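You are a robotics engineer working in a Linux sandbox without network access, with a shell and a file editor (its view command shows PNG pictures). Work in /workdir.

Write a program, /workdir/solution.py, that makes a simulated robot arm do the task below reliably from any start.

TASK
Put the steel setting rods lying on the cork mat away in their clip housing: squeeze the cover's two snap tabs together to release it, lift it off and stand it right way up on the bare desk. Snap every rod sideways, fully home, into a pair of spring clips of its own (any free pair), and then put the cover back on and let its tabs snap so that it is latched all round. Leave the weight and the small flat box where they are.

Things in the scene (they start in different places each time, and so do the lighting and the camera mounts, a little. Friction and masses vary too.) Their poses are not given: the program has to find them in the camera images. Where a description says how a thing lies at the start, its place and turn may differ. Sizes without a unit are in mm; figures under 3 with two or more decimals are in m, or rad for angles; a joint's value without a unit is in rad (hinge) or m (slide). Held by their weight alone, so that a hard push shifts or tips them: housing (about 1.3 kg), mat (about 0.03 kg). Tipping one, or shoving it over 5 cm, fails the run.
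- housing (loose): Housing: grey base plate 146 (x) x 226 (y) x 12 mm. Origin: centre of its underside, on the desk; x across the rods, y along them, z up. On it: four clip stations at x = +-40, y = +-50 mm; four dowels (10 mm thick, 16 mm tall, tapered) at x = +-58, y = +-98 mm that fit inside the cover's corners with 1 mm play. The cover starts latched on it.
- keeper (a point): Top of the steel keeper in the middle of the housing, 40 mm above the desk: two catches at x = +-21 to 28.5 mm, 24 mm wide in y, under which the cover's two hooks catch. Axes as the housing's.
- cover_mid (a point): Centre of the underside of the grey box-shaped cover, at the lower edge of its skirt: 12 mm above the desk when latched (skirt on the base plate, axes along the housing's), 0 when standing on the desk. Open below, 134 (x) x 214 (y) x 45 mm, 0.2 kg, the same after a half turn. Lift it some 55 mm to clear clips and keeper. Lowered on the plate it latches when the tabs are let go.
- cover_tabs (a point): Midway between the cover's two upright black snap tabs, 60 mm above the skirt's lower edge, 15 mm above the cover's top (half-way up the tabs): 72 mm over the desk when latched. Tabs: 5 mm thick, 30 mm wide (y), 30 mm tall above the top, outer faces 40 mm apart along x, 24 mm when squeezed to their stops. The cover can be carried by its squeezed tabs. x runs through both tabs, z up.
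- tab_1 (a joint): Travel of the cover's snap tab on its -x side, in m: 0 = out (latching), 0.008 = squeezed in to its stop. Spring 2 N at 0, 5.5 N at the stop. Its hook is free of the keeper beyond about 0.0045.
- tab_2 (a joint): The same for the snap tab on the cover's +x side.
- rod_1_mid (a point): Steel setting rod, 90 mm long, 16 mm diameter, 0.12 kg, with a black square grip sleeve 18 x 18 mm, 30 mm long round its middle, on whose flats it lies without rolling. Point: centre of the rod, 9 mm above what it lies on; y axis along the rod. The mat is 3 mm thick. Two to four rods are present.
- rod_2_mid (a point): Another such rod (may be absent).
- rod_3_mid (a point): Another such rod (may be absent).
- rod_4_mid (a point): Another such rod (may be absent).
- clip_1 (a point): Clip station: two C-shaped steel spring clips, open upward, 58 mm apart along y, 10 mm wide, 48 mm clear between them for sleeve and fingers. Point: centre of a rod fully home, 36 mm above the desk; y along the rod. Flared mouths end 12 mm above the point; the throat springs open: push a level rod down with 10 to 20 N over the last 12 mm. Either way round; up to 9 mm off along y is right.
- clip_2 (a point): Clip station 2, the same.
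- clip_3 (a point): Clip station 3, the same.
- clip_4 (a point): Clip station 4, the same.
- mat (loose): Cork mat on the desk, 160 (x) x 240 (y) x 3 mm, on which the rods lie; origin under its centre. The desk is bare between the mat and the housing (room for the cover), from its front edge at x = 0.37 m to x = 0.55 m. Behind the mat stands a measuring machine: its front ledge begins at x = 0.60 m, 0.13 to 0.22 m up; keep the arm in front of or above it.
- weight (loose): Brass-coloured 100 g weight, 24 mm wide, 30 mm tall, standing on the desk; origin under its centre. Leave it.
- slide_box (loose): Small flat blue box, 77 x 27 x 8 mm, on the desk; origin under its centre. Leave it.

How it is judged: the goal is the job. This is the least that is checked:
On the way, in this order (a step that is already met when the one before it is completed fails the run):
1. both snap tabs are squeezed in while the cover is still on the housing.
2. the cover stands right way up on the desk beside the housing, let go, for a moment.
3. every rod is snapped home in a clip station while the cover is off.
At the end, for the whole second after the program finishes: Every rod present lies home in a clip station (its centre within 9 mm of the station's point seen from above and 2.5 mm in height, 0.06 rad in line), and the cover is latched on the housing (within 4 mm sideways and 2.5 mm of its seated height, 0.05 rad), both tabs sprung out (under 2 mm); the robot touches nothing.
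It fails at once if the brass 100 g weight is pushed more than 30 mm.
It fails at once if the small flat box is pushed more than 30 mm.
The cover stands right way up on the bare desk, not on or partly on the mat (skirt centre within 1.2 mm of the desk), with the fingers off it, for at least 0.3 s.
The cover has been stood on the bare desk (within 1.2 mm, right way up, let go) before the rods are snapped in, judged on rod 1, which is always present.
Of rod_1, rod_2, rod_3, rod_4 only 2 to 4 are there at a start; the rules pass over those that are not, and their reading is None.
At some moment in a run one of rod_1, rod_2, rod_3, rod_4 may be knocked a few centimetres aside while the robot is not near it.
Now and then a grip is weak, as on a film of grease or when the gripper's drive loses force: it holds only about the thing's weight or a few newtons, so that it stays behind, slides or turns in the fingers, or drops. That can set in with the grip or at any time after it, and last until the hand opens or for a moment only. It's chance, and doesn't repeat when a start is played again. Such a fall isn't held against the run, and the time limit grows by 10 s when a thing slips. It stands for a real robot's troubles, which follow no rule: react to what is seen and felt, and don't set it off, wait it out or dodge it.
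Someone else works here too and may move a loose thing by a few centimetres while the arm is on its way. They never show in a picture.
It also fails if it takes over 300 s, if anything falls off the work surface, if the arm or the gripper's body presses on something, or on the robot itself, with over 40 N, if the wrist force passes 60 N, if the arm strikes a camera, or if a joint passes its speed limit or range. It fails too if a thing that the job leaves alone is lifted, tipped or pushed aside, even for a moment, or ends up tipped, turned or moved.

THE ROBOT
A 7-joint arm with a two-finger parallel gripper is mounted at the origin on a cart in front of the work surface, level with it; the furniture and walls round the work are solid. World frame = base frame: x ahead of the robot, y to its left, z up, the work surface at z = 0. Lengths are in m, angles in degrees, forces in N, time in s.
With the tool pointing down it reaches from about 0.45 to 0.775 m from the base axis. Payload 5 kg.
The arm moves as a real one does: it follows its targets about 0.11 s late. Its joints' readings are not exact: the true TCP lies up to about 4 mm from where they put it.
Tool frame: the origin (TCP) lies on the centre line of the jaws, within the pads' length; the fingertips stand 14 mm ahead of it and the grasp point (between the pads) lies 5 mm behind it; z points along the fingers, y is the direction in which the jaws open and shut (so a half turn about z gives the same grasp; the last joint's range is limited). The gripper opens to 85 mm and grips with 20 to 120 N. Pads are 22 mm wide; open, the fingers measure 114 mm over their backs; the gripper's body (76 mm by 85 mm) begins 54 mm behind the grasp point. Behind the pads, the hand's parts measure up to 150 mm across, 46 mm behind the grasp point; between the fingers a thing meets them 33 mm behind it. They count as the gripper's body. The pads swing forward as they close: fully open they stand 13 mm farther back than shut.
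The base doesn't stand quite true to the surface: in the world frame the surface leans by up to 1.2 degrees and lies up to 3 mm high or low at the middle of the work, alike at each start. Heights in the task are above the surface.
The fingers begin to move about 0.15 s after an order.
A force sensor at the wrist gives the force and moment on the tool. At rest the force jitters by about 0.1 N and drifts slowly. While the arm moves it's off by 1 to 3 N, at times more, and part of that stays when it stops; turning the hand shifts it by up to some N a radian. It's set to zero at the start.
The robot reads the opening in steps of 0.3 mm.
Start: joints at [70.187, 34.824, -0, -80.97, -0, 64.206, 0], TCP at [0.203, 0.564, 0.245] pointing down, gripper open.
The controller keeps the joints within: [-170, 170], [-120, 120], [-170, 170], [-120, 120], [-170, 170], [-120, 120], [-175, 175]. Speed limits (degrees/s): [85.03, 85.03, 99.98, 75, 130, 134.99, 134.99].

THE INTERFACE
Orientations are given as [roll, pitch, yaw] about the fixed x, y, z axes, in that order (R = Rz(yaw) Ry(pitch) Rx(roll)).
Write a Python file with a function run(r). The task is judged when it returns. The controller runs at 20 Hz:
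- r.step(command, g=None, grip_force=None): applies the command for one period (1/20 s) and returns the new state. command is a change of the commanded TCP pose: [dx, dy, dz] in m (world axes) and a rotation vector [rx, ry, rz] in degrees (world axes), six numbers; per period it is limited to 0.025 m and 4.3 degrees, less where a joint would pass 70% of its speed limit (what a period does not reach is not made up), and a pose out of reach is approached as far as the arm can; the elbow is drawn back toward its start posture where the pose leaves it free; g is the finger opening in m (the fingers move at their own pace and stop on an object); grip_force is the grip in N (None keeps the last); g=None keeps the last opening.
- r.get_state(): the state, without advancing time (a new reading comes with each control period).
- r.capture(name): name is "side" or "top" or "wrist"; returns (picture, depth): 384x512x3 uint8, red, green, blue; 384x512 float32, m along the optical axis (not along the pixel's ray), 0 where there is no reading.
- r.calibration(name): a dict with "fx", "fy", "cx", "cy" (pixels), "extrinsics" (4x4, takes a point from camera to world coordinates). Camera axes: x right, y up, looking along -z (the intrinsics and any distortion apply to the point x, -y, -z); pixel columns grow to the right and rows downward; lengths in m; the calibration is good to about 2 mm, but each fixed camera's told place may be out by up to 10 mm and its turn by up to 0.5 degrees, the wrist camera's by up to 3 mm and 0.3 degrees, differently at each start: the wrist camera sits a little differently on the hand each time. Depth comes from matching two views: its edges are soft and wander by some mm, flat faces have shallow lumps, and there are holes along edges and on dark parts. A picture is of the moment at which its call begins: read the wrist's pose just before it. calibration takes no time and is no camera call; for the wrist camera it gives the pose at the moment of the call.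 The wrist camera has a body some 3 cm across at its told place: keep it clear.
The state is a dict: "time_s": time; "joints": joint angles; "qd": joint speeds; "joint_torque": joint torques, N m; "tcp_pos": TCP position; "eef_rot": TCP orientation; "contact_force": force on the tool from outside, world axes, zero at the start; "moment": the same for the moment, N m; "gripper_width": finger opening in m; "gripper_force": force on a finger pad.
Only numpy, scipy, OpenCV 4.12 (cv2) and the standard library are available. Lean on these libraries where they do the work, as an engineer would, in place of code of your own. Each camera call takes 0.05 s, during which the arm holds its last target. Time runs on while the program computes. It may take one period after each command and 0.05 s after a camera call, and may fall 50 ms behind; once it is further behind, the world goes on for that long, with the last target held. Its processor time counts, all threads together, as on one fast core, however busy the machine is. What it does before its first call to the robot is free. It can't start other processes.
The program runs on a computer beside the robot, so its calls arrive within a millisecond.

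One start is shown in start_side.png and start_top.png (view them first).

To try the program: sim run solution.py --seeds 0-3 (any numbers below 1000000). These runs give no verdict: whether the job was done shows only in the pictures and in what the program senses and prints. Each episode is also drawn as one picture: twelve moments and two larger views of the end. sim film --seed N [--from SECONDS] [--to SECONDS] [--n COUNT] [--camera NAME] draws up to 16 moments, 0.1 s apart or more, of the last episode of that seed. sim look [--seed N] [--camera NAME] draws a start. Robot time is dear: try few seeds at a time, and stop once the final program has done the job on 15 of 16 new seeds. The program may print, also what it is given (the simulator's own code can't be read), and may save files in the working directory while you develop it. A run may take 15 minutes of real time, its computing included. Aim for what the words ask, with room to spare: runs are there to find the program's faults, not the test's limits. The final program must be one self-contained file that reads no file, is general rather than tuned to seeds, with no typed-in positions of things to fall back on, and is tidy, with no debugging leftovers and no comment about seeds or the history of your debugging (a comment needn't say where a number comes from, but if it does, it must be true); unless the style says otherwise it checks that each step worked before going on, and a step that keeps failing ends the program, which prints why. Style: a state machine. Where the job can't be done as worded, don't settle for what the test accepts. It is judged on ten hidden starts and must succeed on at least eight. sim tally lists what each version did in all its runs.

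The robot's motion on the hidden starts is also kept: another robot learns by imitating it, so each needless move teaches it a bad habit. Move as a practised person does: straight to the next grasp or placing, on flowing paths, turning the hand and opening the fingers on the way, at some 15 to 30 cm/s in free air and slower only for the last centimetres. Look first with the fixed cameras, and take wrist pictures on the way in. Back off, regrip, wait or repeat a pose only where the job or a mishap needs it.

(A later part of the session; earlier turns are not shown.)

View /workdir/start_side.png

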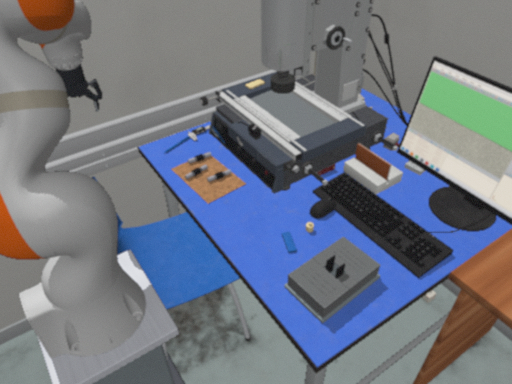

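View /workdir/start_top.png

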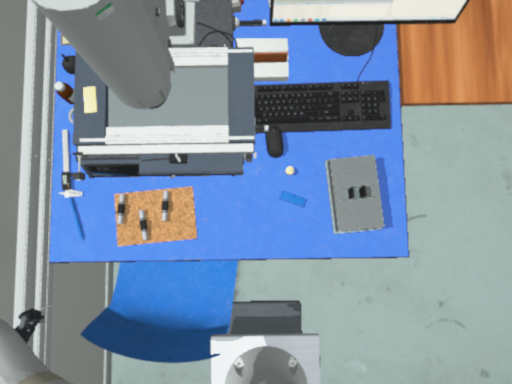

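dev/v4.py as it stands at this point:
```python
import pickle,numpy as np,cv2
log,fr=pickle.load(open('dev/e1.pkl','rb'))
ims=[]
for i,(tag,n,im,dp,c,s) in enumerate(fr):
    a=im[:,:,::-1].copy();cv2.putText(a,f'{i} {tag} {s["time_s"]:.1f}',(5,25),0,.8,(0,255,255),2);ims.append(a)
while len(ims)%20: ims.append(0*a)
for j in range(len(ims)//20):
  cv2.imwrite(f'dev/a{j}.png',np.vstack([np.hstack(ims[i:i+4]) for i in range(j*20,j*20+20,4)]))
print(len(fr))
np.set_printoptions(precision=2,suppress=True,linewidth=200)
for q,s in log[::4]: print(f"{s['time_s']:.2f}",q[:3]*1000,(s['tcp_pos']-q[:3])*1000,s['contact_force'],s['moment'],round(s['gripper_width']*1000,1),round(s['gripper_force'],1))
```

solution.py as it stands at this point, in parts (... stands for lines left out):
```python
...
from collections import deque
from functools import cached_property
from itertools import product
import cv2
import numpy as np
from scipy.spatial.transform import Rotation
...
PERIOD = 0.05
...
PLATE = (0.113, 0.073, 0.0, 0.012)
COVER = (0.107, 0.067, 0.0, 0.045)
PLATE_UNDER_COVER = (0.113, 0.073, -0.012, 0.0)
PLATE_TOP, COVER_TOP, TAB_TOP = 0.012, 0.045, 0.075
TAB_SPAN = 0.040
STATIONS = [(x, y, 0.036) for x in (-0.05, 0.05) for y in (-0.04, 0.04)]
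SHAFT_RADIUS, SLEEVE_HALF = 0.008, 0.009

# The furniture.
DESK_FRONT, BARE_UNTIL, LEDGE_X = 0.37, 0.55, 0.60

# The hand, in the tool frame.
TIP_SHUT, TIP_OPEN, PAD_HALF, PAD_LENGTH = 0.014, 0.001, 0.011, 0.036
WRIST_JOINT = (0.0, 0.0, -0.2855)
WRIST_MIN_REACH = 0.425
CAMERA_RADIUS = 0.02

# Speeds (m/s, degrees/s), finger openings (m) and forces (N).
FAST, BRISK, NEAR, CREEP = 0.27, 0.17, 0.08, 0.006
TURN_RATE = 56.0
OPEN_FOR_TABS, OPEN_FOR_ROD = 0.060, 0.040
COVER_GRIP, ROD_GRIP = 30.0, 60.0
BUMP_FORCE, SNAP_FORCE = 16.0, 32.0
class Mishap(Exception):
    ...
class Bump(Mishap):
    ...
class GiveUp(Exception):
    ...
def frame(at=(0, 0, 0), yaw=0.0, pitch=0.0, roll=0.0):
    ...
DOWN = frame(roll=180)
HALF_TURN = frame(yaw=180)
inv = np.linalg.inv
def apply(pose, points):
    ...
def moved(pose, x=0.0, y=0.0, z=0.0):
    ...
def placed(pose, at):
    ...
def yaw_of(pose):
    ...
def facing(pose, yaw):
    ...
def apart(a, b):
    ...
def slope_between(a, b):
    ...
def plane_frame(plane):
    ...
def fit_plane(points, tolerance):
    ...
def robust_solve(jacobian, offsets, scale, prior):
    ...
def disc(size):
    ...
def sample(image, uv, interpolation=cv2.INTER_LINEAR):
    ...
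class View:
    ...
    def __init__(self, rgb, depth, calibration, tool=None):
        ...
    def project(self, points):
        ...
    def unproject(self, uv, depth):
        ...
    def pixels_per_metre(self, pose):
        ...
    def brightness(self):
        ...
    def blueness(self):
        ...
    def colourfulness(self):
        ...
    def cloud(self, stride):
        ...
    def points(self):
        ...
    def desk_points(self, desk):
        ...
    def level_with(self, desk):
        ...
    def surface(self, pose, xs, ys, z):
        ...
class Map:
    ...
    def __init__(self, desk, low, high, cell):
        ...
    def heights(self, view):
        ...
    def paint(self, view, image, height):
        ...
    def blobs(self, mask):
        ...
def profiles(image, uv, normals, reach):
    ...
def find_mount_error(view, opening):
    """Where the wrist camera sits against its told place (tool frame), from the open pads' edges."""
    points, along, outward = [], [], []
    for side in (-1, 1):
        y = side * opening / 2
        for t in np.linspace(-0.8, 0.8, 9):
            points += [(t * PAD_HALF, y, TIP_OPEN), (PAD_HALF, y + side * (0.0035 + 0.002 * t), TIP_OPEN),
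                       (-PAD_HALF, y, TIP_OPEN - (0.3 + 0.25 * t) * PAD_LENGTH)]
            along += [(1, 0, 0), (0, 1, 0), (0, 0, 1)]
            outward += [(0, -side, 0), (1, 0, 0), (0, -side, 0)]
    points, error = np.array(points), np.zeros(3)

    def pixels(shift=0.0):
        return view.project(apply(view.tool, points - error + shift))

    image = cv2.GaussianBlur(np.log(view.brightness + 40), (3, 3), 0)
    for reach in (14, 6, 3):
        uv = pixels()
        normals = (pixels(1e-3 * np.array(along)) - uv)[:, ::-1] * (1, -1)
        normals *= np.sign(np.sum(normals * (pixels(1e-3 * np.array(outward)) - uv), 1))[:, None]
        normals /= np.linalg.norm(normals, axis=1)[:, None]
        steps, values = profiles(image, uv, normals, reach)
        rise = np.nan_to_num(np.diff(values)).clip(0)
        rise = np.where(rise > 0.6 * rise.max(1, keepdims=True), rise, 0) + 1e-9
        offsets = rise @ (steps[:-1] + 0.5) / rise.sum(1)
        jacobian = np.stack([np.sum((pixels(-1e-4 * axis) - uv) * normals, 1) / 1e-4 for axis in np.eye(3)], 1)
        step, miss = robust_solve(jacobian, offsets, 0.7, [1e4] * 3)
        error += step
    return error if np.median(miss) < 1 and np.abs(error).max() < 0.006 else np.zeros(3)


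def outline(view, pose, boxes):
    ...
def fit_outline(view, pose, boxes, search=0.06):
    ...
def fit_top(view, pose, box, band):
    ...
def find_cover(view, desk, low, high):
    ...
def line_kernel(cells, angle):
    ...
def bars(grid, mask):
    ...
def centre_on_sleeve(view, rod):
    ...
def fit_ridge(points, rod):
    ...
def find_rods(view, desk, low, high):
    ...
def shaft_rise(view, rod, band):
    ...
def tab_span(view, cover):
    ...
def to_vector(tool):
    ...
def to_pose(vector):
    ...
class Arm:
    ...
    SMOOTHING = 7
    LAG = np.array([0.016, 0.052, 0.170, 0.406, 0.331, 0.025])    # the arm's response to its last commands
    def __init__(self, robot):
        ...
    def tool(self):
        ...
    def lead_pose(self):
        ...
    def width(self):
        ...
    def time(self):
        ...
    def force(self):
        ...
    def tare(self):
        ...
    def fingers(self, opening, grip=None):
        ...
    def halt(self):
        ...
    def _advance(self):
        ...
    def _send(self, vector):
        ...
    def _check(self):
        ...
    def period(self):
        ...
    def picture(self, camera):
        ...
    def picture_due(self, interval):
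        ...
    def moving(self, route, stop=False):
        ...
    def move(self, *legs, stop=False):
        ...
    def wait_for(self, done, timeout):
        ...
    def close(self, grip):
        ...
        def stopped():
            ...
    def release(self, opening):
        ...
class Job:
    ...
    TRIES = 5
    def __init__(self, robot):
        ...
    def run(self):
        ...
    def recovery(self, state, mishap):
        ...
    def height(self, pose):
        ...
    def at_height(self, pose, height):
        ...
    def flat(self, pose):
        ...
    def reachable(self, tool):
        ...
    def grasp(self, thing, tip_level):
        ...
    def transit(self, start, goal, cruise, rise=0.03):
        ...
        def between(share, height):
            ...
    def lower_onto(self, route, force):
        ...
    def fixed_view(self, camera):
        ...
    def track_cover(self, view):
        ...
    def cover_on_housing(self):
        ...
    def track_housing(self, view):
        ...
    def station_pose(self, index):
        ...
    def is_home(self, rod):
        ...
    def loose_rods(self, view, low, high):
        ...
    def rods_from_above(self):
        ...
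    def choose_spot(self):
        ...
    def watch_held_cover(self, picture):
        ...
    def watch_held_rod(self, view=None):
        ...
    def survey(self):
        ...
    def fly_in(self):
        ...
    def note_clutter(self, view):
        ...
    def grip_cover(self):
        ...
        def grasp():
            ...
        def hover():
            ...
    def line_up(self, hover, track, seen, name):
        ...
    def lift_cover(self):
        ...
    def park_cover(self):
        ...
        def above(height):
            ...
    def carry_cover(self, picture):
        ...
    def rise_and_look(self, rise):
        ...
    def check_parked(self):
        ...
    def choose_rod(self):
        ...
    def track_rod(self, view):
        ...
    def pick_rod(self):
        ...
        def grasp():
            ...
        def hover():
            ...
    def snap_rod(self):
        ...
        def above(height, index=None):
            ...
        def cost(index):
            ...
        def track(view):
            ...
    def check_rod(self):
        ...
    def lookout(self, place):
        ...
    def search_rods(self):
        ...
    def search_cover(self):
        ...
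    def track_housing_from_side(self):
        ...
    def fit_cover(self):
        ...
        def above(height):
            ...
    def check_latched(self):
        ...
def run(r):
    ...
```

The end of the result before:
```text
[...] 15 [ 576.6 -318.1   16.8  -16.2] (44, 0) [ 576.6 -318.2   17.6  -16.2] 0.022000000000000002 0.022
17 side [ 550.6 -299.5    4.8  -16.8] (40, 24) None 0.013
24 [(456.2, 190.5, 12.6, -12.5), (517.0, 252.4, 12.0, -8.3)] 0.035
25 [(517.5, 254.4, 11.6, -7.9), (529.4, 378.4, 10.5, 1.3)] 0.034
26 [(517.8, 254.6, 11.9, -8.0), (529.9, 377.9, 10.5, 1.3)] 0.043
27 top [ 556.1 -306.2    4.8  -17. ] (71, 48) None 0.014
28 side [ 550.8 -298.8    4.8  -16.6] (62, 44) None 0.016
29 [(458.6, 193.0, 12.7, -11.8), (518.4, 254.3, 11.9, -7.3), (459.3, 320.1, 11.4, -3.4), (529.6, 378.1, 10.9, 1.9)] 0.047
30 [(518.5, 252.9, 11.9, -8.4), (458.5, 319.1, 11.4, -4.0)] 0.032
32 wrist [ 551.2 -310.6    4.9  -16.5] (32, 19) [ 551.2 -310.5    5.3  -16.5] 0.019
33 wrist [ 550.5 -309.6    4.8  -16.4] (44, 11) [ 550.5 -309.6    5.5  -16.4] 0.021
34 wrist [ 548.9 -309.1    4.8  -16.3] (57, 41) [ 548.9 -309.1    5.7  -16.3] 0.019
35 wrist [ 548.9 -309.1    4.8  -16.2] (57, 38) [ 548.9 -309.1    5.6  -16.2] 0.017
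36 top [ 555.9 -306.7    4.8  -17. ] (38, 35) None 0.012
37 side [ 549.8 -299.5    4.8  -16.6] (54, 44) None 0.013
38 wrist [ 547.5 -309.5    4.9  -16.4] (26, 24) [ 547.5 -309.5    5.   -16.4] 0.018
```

```bash
cd /workdir; cat > dev/t2.py <<'E'
import pickle,numpy as np,time,sys
sys.path.insert(0,'/workdir')
from solution import *
np.set_printoptions(precision=1,suppress=True,linewidth=200)
def tool(s): return frame(s['tcp_pos'],*s['eef_rot'][::-1])
ims=[]
for k in range(8):
    d=pickle.load(open(f'dev/g{k}.pkl','rb'))
    w=View(*d['wrist'],tool(d['s']));e=find_mount_error(w,d['s']['gripper_width'])
    v,u=np.mgrid[:384,:512];L=apply(inv(w.tool),w.unproject(np.dstack([u,v]).astype(float),w.depth.astype(float)))
    out=[]
    for side in(-1,1):
        g=np.array([(x,side*.04275,z) for x in np.linspace(-.006,.006,12) for z in np.linspace(-.025,-.008,12)])
        uv=np.round(w.project(apply(w.tool,g-e))).astype(int);q=L[uv[:,1],uv[:,0]];ok=w.depth[uv[:,1],uv[:,0]]>0
        out.append(np.median(q[ok]+e-g[ok],0)*1000)
    print(k,e*1000,out)
    im=cv2.resize((255*(w.rgb/255)**.6).astype('u1'),None,fx=4,fy=4,interpolation=0)
    for side in(-1,1):
        c=np.array([(.011,side*.04275,.001),(-.011,side*.04275,.001),(-.011,side*.04275,-.0365),(.011,side*.04275,-.0365)])
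        cv2.polylines(im,[np.round((w.project(apply(w.tool,c-e))+.5)*4).astype('i4')],True,(255,0,0))
    ims.append(np.hstack([im[960:1536,380:780],im[960:1536,1460:1860]]))
cv2.imwrite('dev/a.png',np.vstack([np.hstack(ims[i:i+2]) for i in range(0,4,2)])[:,:,::-1])
E
python3 dev/t2.py
```

View /workdir/dev/a.png

```text
0 [ 3.2 -1.4  3.6] [array([ 0.8,  0.4, -1.3]), array([-0.4,  0.3,  0.7])]
1 [ 3.7 -1.2  2.4] [array([-0.3, -0.1,  0.5]), array([ 0.1, -0.1, -0.1])]
2 [2.8 1.3 3.1] [array([-0.2, -0.1,  0.3]), array([-0.1,  0.1,  0.2])]
3 [ 1.6 -0.8  3.7] [array([-0.3, -0.1,  0.5]), array([-0. ,  0. ,  0.1])]
4 [ 1.3 -0.8 -0.1] [array([ 0.5,  0.2, -0.7]), array([ 0.4, -0.3, -0.8])]
5 [-0.8 -1.5  1.6] [array([-0.3, -0.1,  0.4]), array([ 0.3, -0.2, -0.5])]
6 [1.8 0.1 3.2] [array([-0.2, -0.1,  0.2]), array([ 0.1,  0. , -0.1])]
7 [ 1.5 -1.5  4.8] [array([-0.3, -0.2,  0.5]), array([-0.4,  0.3,  0.6])]
```

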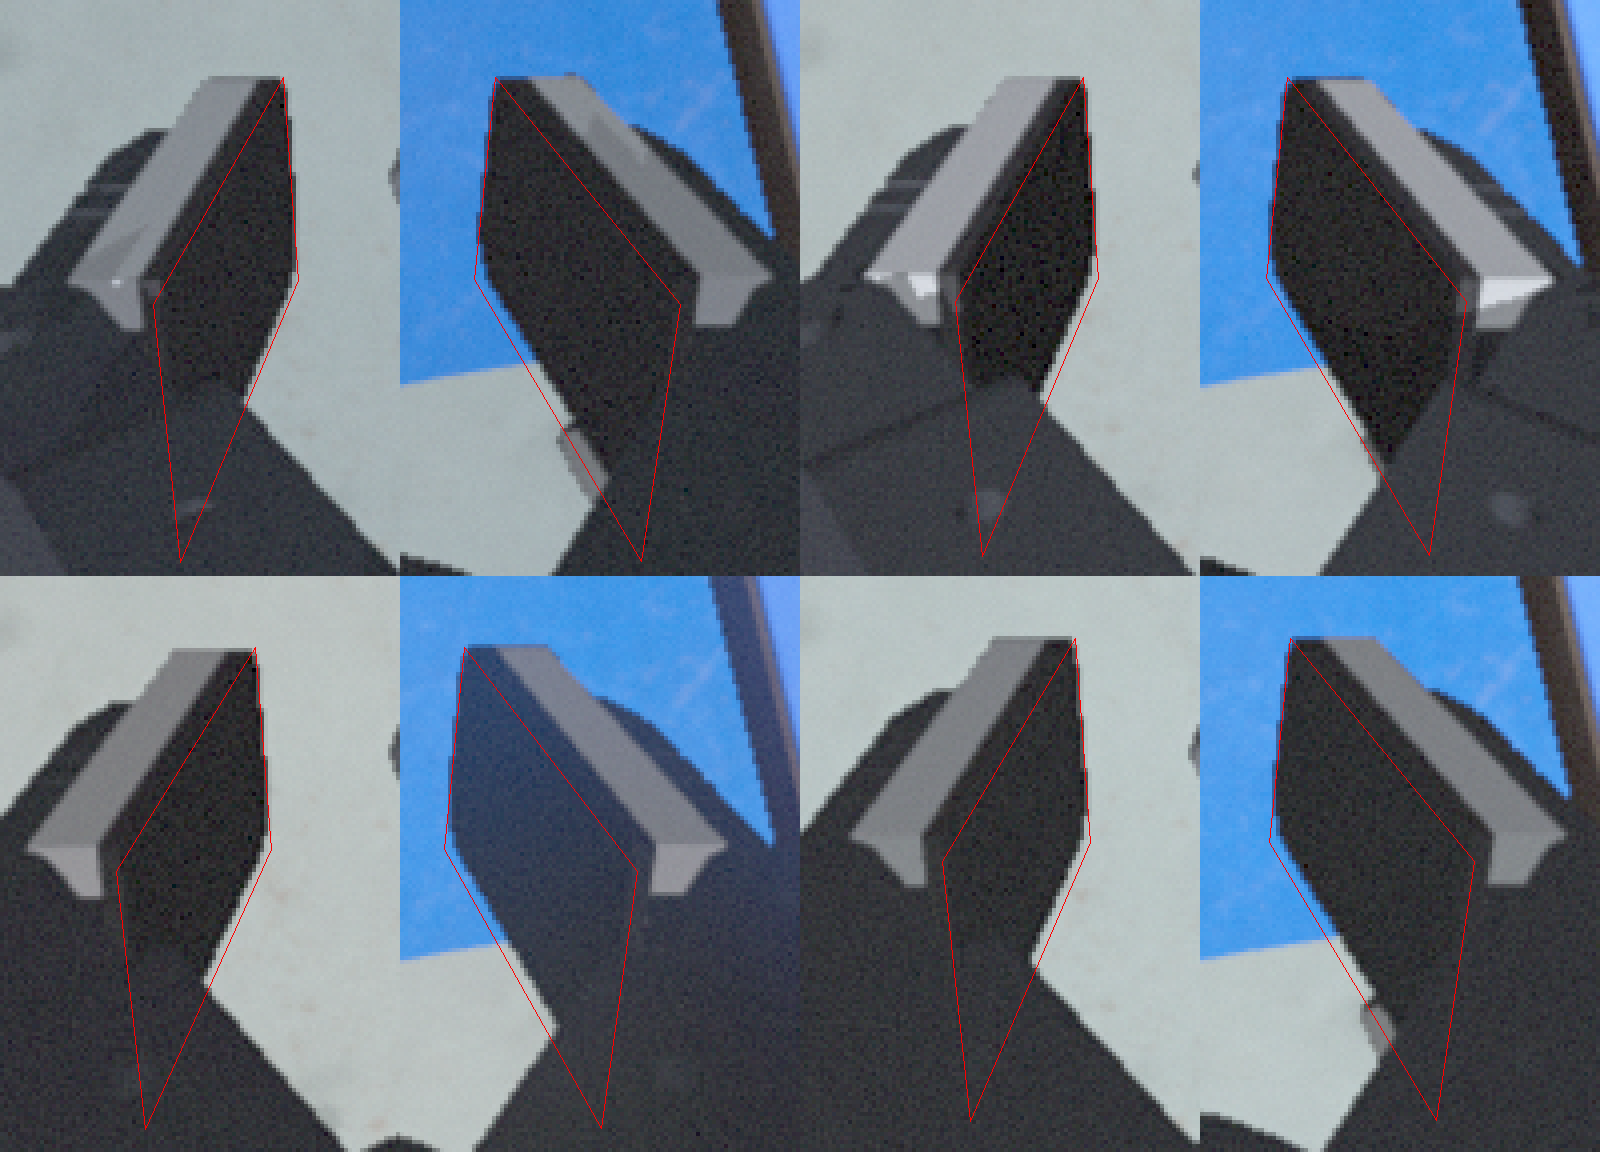

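```bash
cd /workdir; cat > dev/ex2.py <<'E'
import sys; sys.path.insert(0,'/workdir')
from solution import *
def run(r):
    j=Job(r);j.survey();j.fly_in();a=j.arm;print('mount',a.mount_error*1000,'desk',j.desk[:3,2:].T,'ledge',j.ledge_end,j.rod_count)
    for yaw in(0,-90,-135):
        a.move((moved(j.cover,z=.16)@frame(yaw=yaw)@DOWN,FAST),stop=True);a.wait_for(lambda:0,.3)
        print(j.track_cover(a.picture('wrist')),yaw,j.cover[:3,3]*1000,yaw_of(j.cover))
    a.fingers(0.,40)
    p=j.desk@frame((.47,0,0))
    a.move((moved(p,z=.14)@DOWN,FAST),(moved(p,z=.07)@DOWN,FAST),stop=True);a.wait_for(lambda:0,.3)
    v=a.picture('wrist');pl=fit_plane(v.desk_points(j.desk),.002)[0];z=pl@[*p[:2,3],1];print('desk z',z,p[2,3])
    a.tare();j.lower_onto(lambda:[(moved(p,z=.022)@DOWN,NEAR),(moved(p,z=.006)@DOWN,.004)],3)
    print('touch: tcp above desk',a.tool[2,3]-z,a.force,a.width)
E
sim run dev/ex2.py --seeds 0-0;sim run dev/ex2.py --seeds 4-4
```

```text
seed 0: stopped at 4.61 s: the program stopped with an error, or used up its computing time (4.61 s, 0.06 s of it while the program computed)
  peaks (forces smoothed over 0.04 s; joint_speed as a share of its limit): {'wrist_N': 5.15, 'joint_speed': 0.4}
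  printed:
    Traceback (most recent call last):
      File "/workdir/dev/ex2.py", line 7, in run
        print(j.track_cover(a.picture('wrist')),yaw,j.cover[:3,3]*1000,yaw_of(j.cover))
              ~~~~~~~~~~~~~^^^^^^^^^^^^^^^^^^^^
      File "/workdir/solution.py", line 747, in track_cover
        cover, (sides, ends) = fit_outline(view, cover, [COVER] + [PLATE_UNDER_COVER] * on_housing, search)
                                                                  ~~~~~~~~~~~~~~~~~~~~^~~~~~~~~~~~
    TypeError: can't multiply sequence by non-int of type 'numpy.bool'
    mount [ 3.19283211 -1.44909514  3.56542821] desk [[2.49937500e-03 7.51013984e-03 9.99968675e-01]
     [0.00000000e+00 0.00000000e+00 2.19683772e-04]] ledge 0.019558515 4
seed 0 drawn, picture: /workdir/pics/film_10_0.png
1 run
seed 4: stopped at 4.59 s: the program stopped with an error, or used up its computing time (4.59 s, 0.09 s of it while the program computed)
  peaks (forces smoothed over 0.04 s; joint_speed as a share of its limit): {'wrist_N': 5.16, 'joint_speed': 0.39}
  printed:
    Traceback (most recent call last):
      File "/workdir/dev/ex2.py", line 7, in run
        print(j.track_cover(a.picture('wrist')),yaw,j.cover[:3,3]*1000,yaw_of(j.cover))
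              ~~~~~~~~~~~~~^^^^^^^^^^^^^^^^^^^^
      File "/workdir/solution.py", line 747, in track_cover
        cover, (sides, ends) = fit_outline(view, cover, [COVER] + [PLATE_UNDER_COVER] * on_housing, search)
                                                                  ~~~~~~~~~~~~~~~~~~~~^~~~~~~~~~~~
    TypeError: can't multiply sequence by non-int of type 'numpy.bool'
    mount [ 1.26526488 -0.75975763 -0.01864707] desk [[0.0034942  0.00912166 0.99995229]
     [0.         0.         0.00245132]] ledge 0.02286556 3
seed 4 drawn, picture: /workdir/pics/film_11_4.png
1 run
```

```bash
cd /workdir; python3 - <<'E'
s=open('solution.py').read()
s=s.replace("""            cover, (sides, ends) = fit_outline(view, cover, [COVER] + [PLATE_UNDER_COVER] * on_housing, search)
""","""            boxes = [COVER, PLATE_UNDER_COVER] if on_housing else [COVER]
            cover, (sides, ends) = fit_outline(view, cover, boxes, search)
""")
open('solution.py','w').write(s)
E
wc -l solution.py; sim run dev/ex2.py --seeds 0-0;sim run dev/ex2.py --seeds 4-4
```

```text
1165 solution.py
seed 0: ran (16.0 s)
  peaks (forces smoothed over 0.04 s; joint_speed as a share of its limit): {'wrist_N': 19.8, 'joint_speed': 0.4}
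  printed:
    mount [ 3.19283211 -1.44909514  3.56542821] desk [[2.36449318e-03 7.53116128e-03 9.99968845e-01]
     [0.00000000e+00 0.00000000e+00 1.59827136e-04]] ledge 0.019558515 4
    True 0 [ 552.79937452 -307.18475396   14.19294097] -16.483267854207067
    True -90 [ 552.01693792 -308.71436838   14.26821479] -16.47309275573679
    True -135 [ 551.22875722 -308.58441481   14.29398956] -16.695813396980498
    desk z -0.0009936490388029941 -0.0009515161748041564
    touch: tcp above desk 0.015232043544496657 [-4.73876252  0.05837507 23.5588415 ] 0.0
seed 0 drawn, picture: /workdir/pics/film_12_0.png
1 run
seed 4: ran (16.35 s)
  peaks (forces smoothed over 0.04 s; joint_speed as a share of its limit): {'wrist_N': 21.01, 'joint_speed': 0.39}
  printed:
    mount [ 1.26526488 -0.75975763 -0.01864707] desk [[0.0036217  0.00907243 0.99995229]
     [0.         0.         0.00252142]] ledge 0.02286556 3
    True 0 [ 551.90914553 -291.26643096   15.21625969] -14.127523027955792
    False -90 [ 551.90914553 -291.26643096   15.21625969] -14.127523027955792
    True -135 [ 550.2549183  -293.07573925   15.35950033] -14.288081108482576
    desk z 8.412947259812606e-05 0.0008191488422391302
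    touch: tcp above desk 0.014205683468008653 [-5.02543751e+00  4.63760252e-03  2.44591131e+01] 0.0
seed 4 drawn, picture: /workdir/pics/film_13_4.png
1 run
```

```bash
cd /workdir; python3 - <<'E'
s=open('solution.py').read()
s=s.replace("TIP_SHUT, TIP_OPEN, PAD_HALF, PAD_LENGTH = 0.014, 0.001, 0.011, 0.036","TIP_SHUT, TIP_OPEN, PAD_HALF, RUBBER_HALF, PAD_LENGTH = 0.014, 0.0005, 0.011, 0.010, 0.036")
s=s.replace("[(t * PAD_HALF, y, TIP_OPEN), (PAD_HALF, y + side","[(t * RUBBER_HALF, y, TIP_OPEN), (RUBBER_HALF, y + side").replace("(-PAD_HALF, y, TIP_OPEN -","(-RUBBER_HALF, y, TIP_OPEN -")
open('solution.py','w').write(s)
E
python3 dev/t1.py | grep -E "^[0-7] \[ ?-?[0-9]\.[0-9]"
cat > dev/rec.py <<'E'
import sys,pickle,hashlib,copy; sys.path.insert(0,'/workdir')
import solution as S, numpy as np
def run(r):
    log=[];fr=[]
    j=S.Job(r);a=j.arm;snd=a._send;pic=a.picture
    def send(v):
        try: snd(v)
        finally: log.append((v,a.state,a.opening))
    def picture(c):
        v=pic(c);fr.append((a.time,c,v.rgb,v.depth,dict(fx=v.focal[0],fy=v.focal[1],cx=v.centre[0],cy=v.centre[1],extrinsics=v.pose@S.DOWN),v.tool,{k:copy.copy(x) for k,x in j.__dict__.items() if k!='arm'}));return v
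    a._send=send;a.picture=picture
    try: j.run()
    except S.GiveUp as e: print('giving up',e)
    finally:
        k=hashlib.md5(str(r.calibration('top')['extrinsics'].round(4)).encode()).hexdigest()[:4];print('rec',k)
        pickle.dump((log,fr),open(f'/workdir/dev/r_{k}.pkl','wb'))
E
cat > dev/L.py <<'E'
import sys,pickle; sys.path.insert(0,'/workdir')
from solution import *
np.set_printoptions(precision=1,suppress=True,linewidth=220)
def load(k): return pickle.load(open(f'/workdir/dev/r_{k}.pkl','rb'))
def P(p): return None if p is None else np.r_[p[:3,3]*1000,Rotation.from_matrix(p[:3,:3]).as_euler('ZYX',degrees=True)]
def view(f): return View(f[2],f[3],f[4],f[5])
def job(f):
    j=Job.__new__(Job);j.__dict__.update(f[6]);return j
if __name__=='__main__':
    log,fr=load(sys.argv[2]);t0,t1=float(sys.argv[3]),float(sys.argv[4])
    if sys.argv[1]=='log':
        for v,s,g in log[::int(sys.argv[5]) if len(sys.argv)>5 else 1]:
            if t0<=s['time_s']<=t1: print(f"{s['time_s']:.2f}",s['tcp_pos']*1000,v[3:],s['contact_force'],s['moment']*10,round(s['gripper_width']*1000,1),round(s['gripper_force']))
    else:
        ims=[];F=[f for f in fr if t0<=f[0]<=t1];F=F[::1+(len(F)-1)//16]
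        for f in F:
            a=f[2][:,:,::-1].copy();cv2.putText(a,f'{f[0]:.2f}',(5,25),0,.8,(0,255,255),2);ims.append(a)
            print(f'{f[0]:.2f}',f[1],*[f'{n}{P(f[6][n])}' for n in('housing','cover','rod','held')])
        while len(ims)%4: ims.append(0*a)
        cv2.imwrite('/workdir/dev/a.png',np.vstack([np.hstack(ims[i:i+4]) for i in range(0,len(ims),4)]))
E
sim run dev/rec.py --seeds 0-0
```

```text
0 [ 2.5 -1.7  2.7]
1 [ 3.1 -1.1  1.6]
3 [ 0.7 -0.9  3.1]
4 [ 0.3 -0.8 -0.6]
5 [-1.3 -1.5  0.7]
6 [0.9 0.1 2.6]
7 [ 0.8 -1.6  4. ]
seed 0: ran (24.9 s, 0.05 s of it while the program computed)
  peaks (forces smoothed over 0.04 s; joint_speed as a share of its limit): {'wrist_N': 21.45, 'joint_speed': 0.41}
  printed:
       0.0 s  survey
       0.1 s  fly_in
       3.1 s  grip_cover
       5.8 s  park_cover
       5.8 s  park_cover failed: felt 20 N on the way
       6.2 s  search_cover
       7.5 s  grip_cover
       9.7 s  park_cover
       9.7 s  park_cover failed: felt 20 N on the way
      10.1 s  search_cover
      11.3 s  grip_cover
      13.5 s  park_cover
      13.6 s  park_cover failed: felt 20 N on the way
      13.9 s  search_cover
      15.9 s  grip_cover
      18.1 s  park_cover
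      18.1 s  park_cover failed: felt 20 N on the way
      18.5 s  search_cover
      20.4 s  search_cover failed: the cover is not to be seen
      20.4 s  search_cover
      21.4 s  grip_cover
      23.6 s  park_cover
      23.6 s  park_cover failed: felt 20 N on the way
    giving up park_cover failed 5 times, last because: felt 20 N on the way
    rec 939b
seed 0 drawn, picture: /workdir/pics/film_14_0.png
1 run
```

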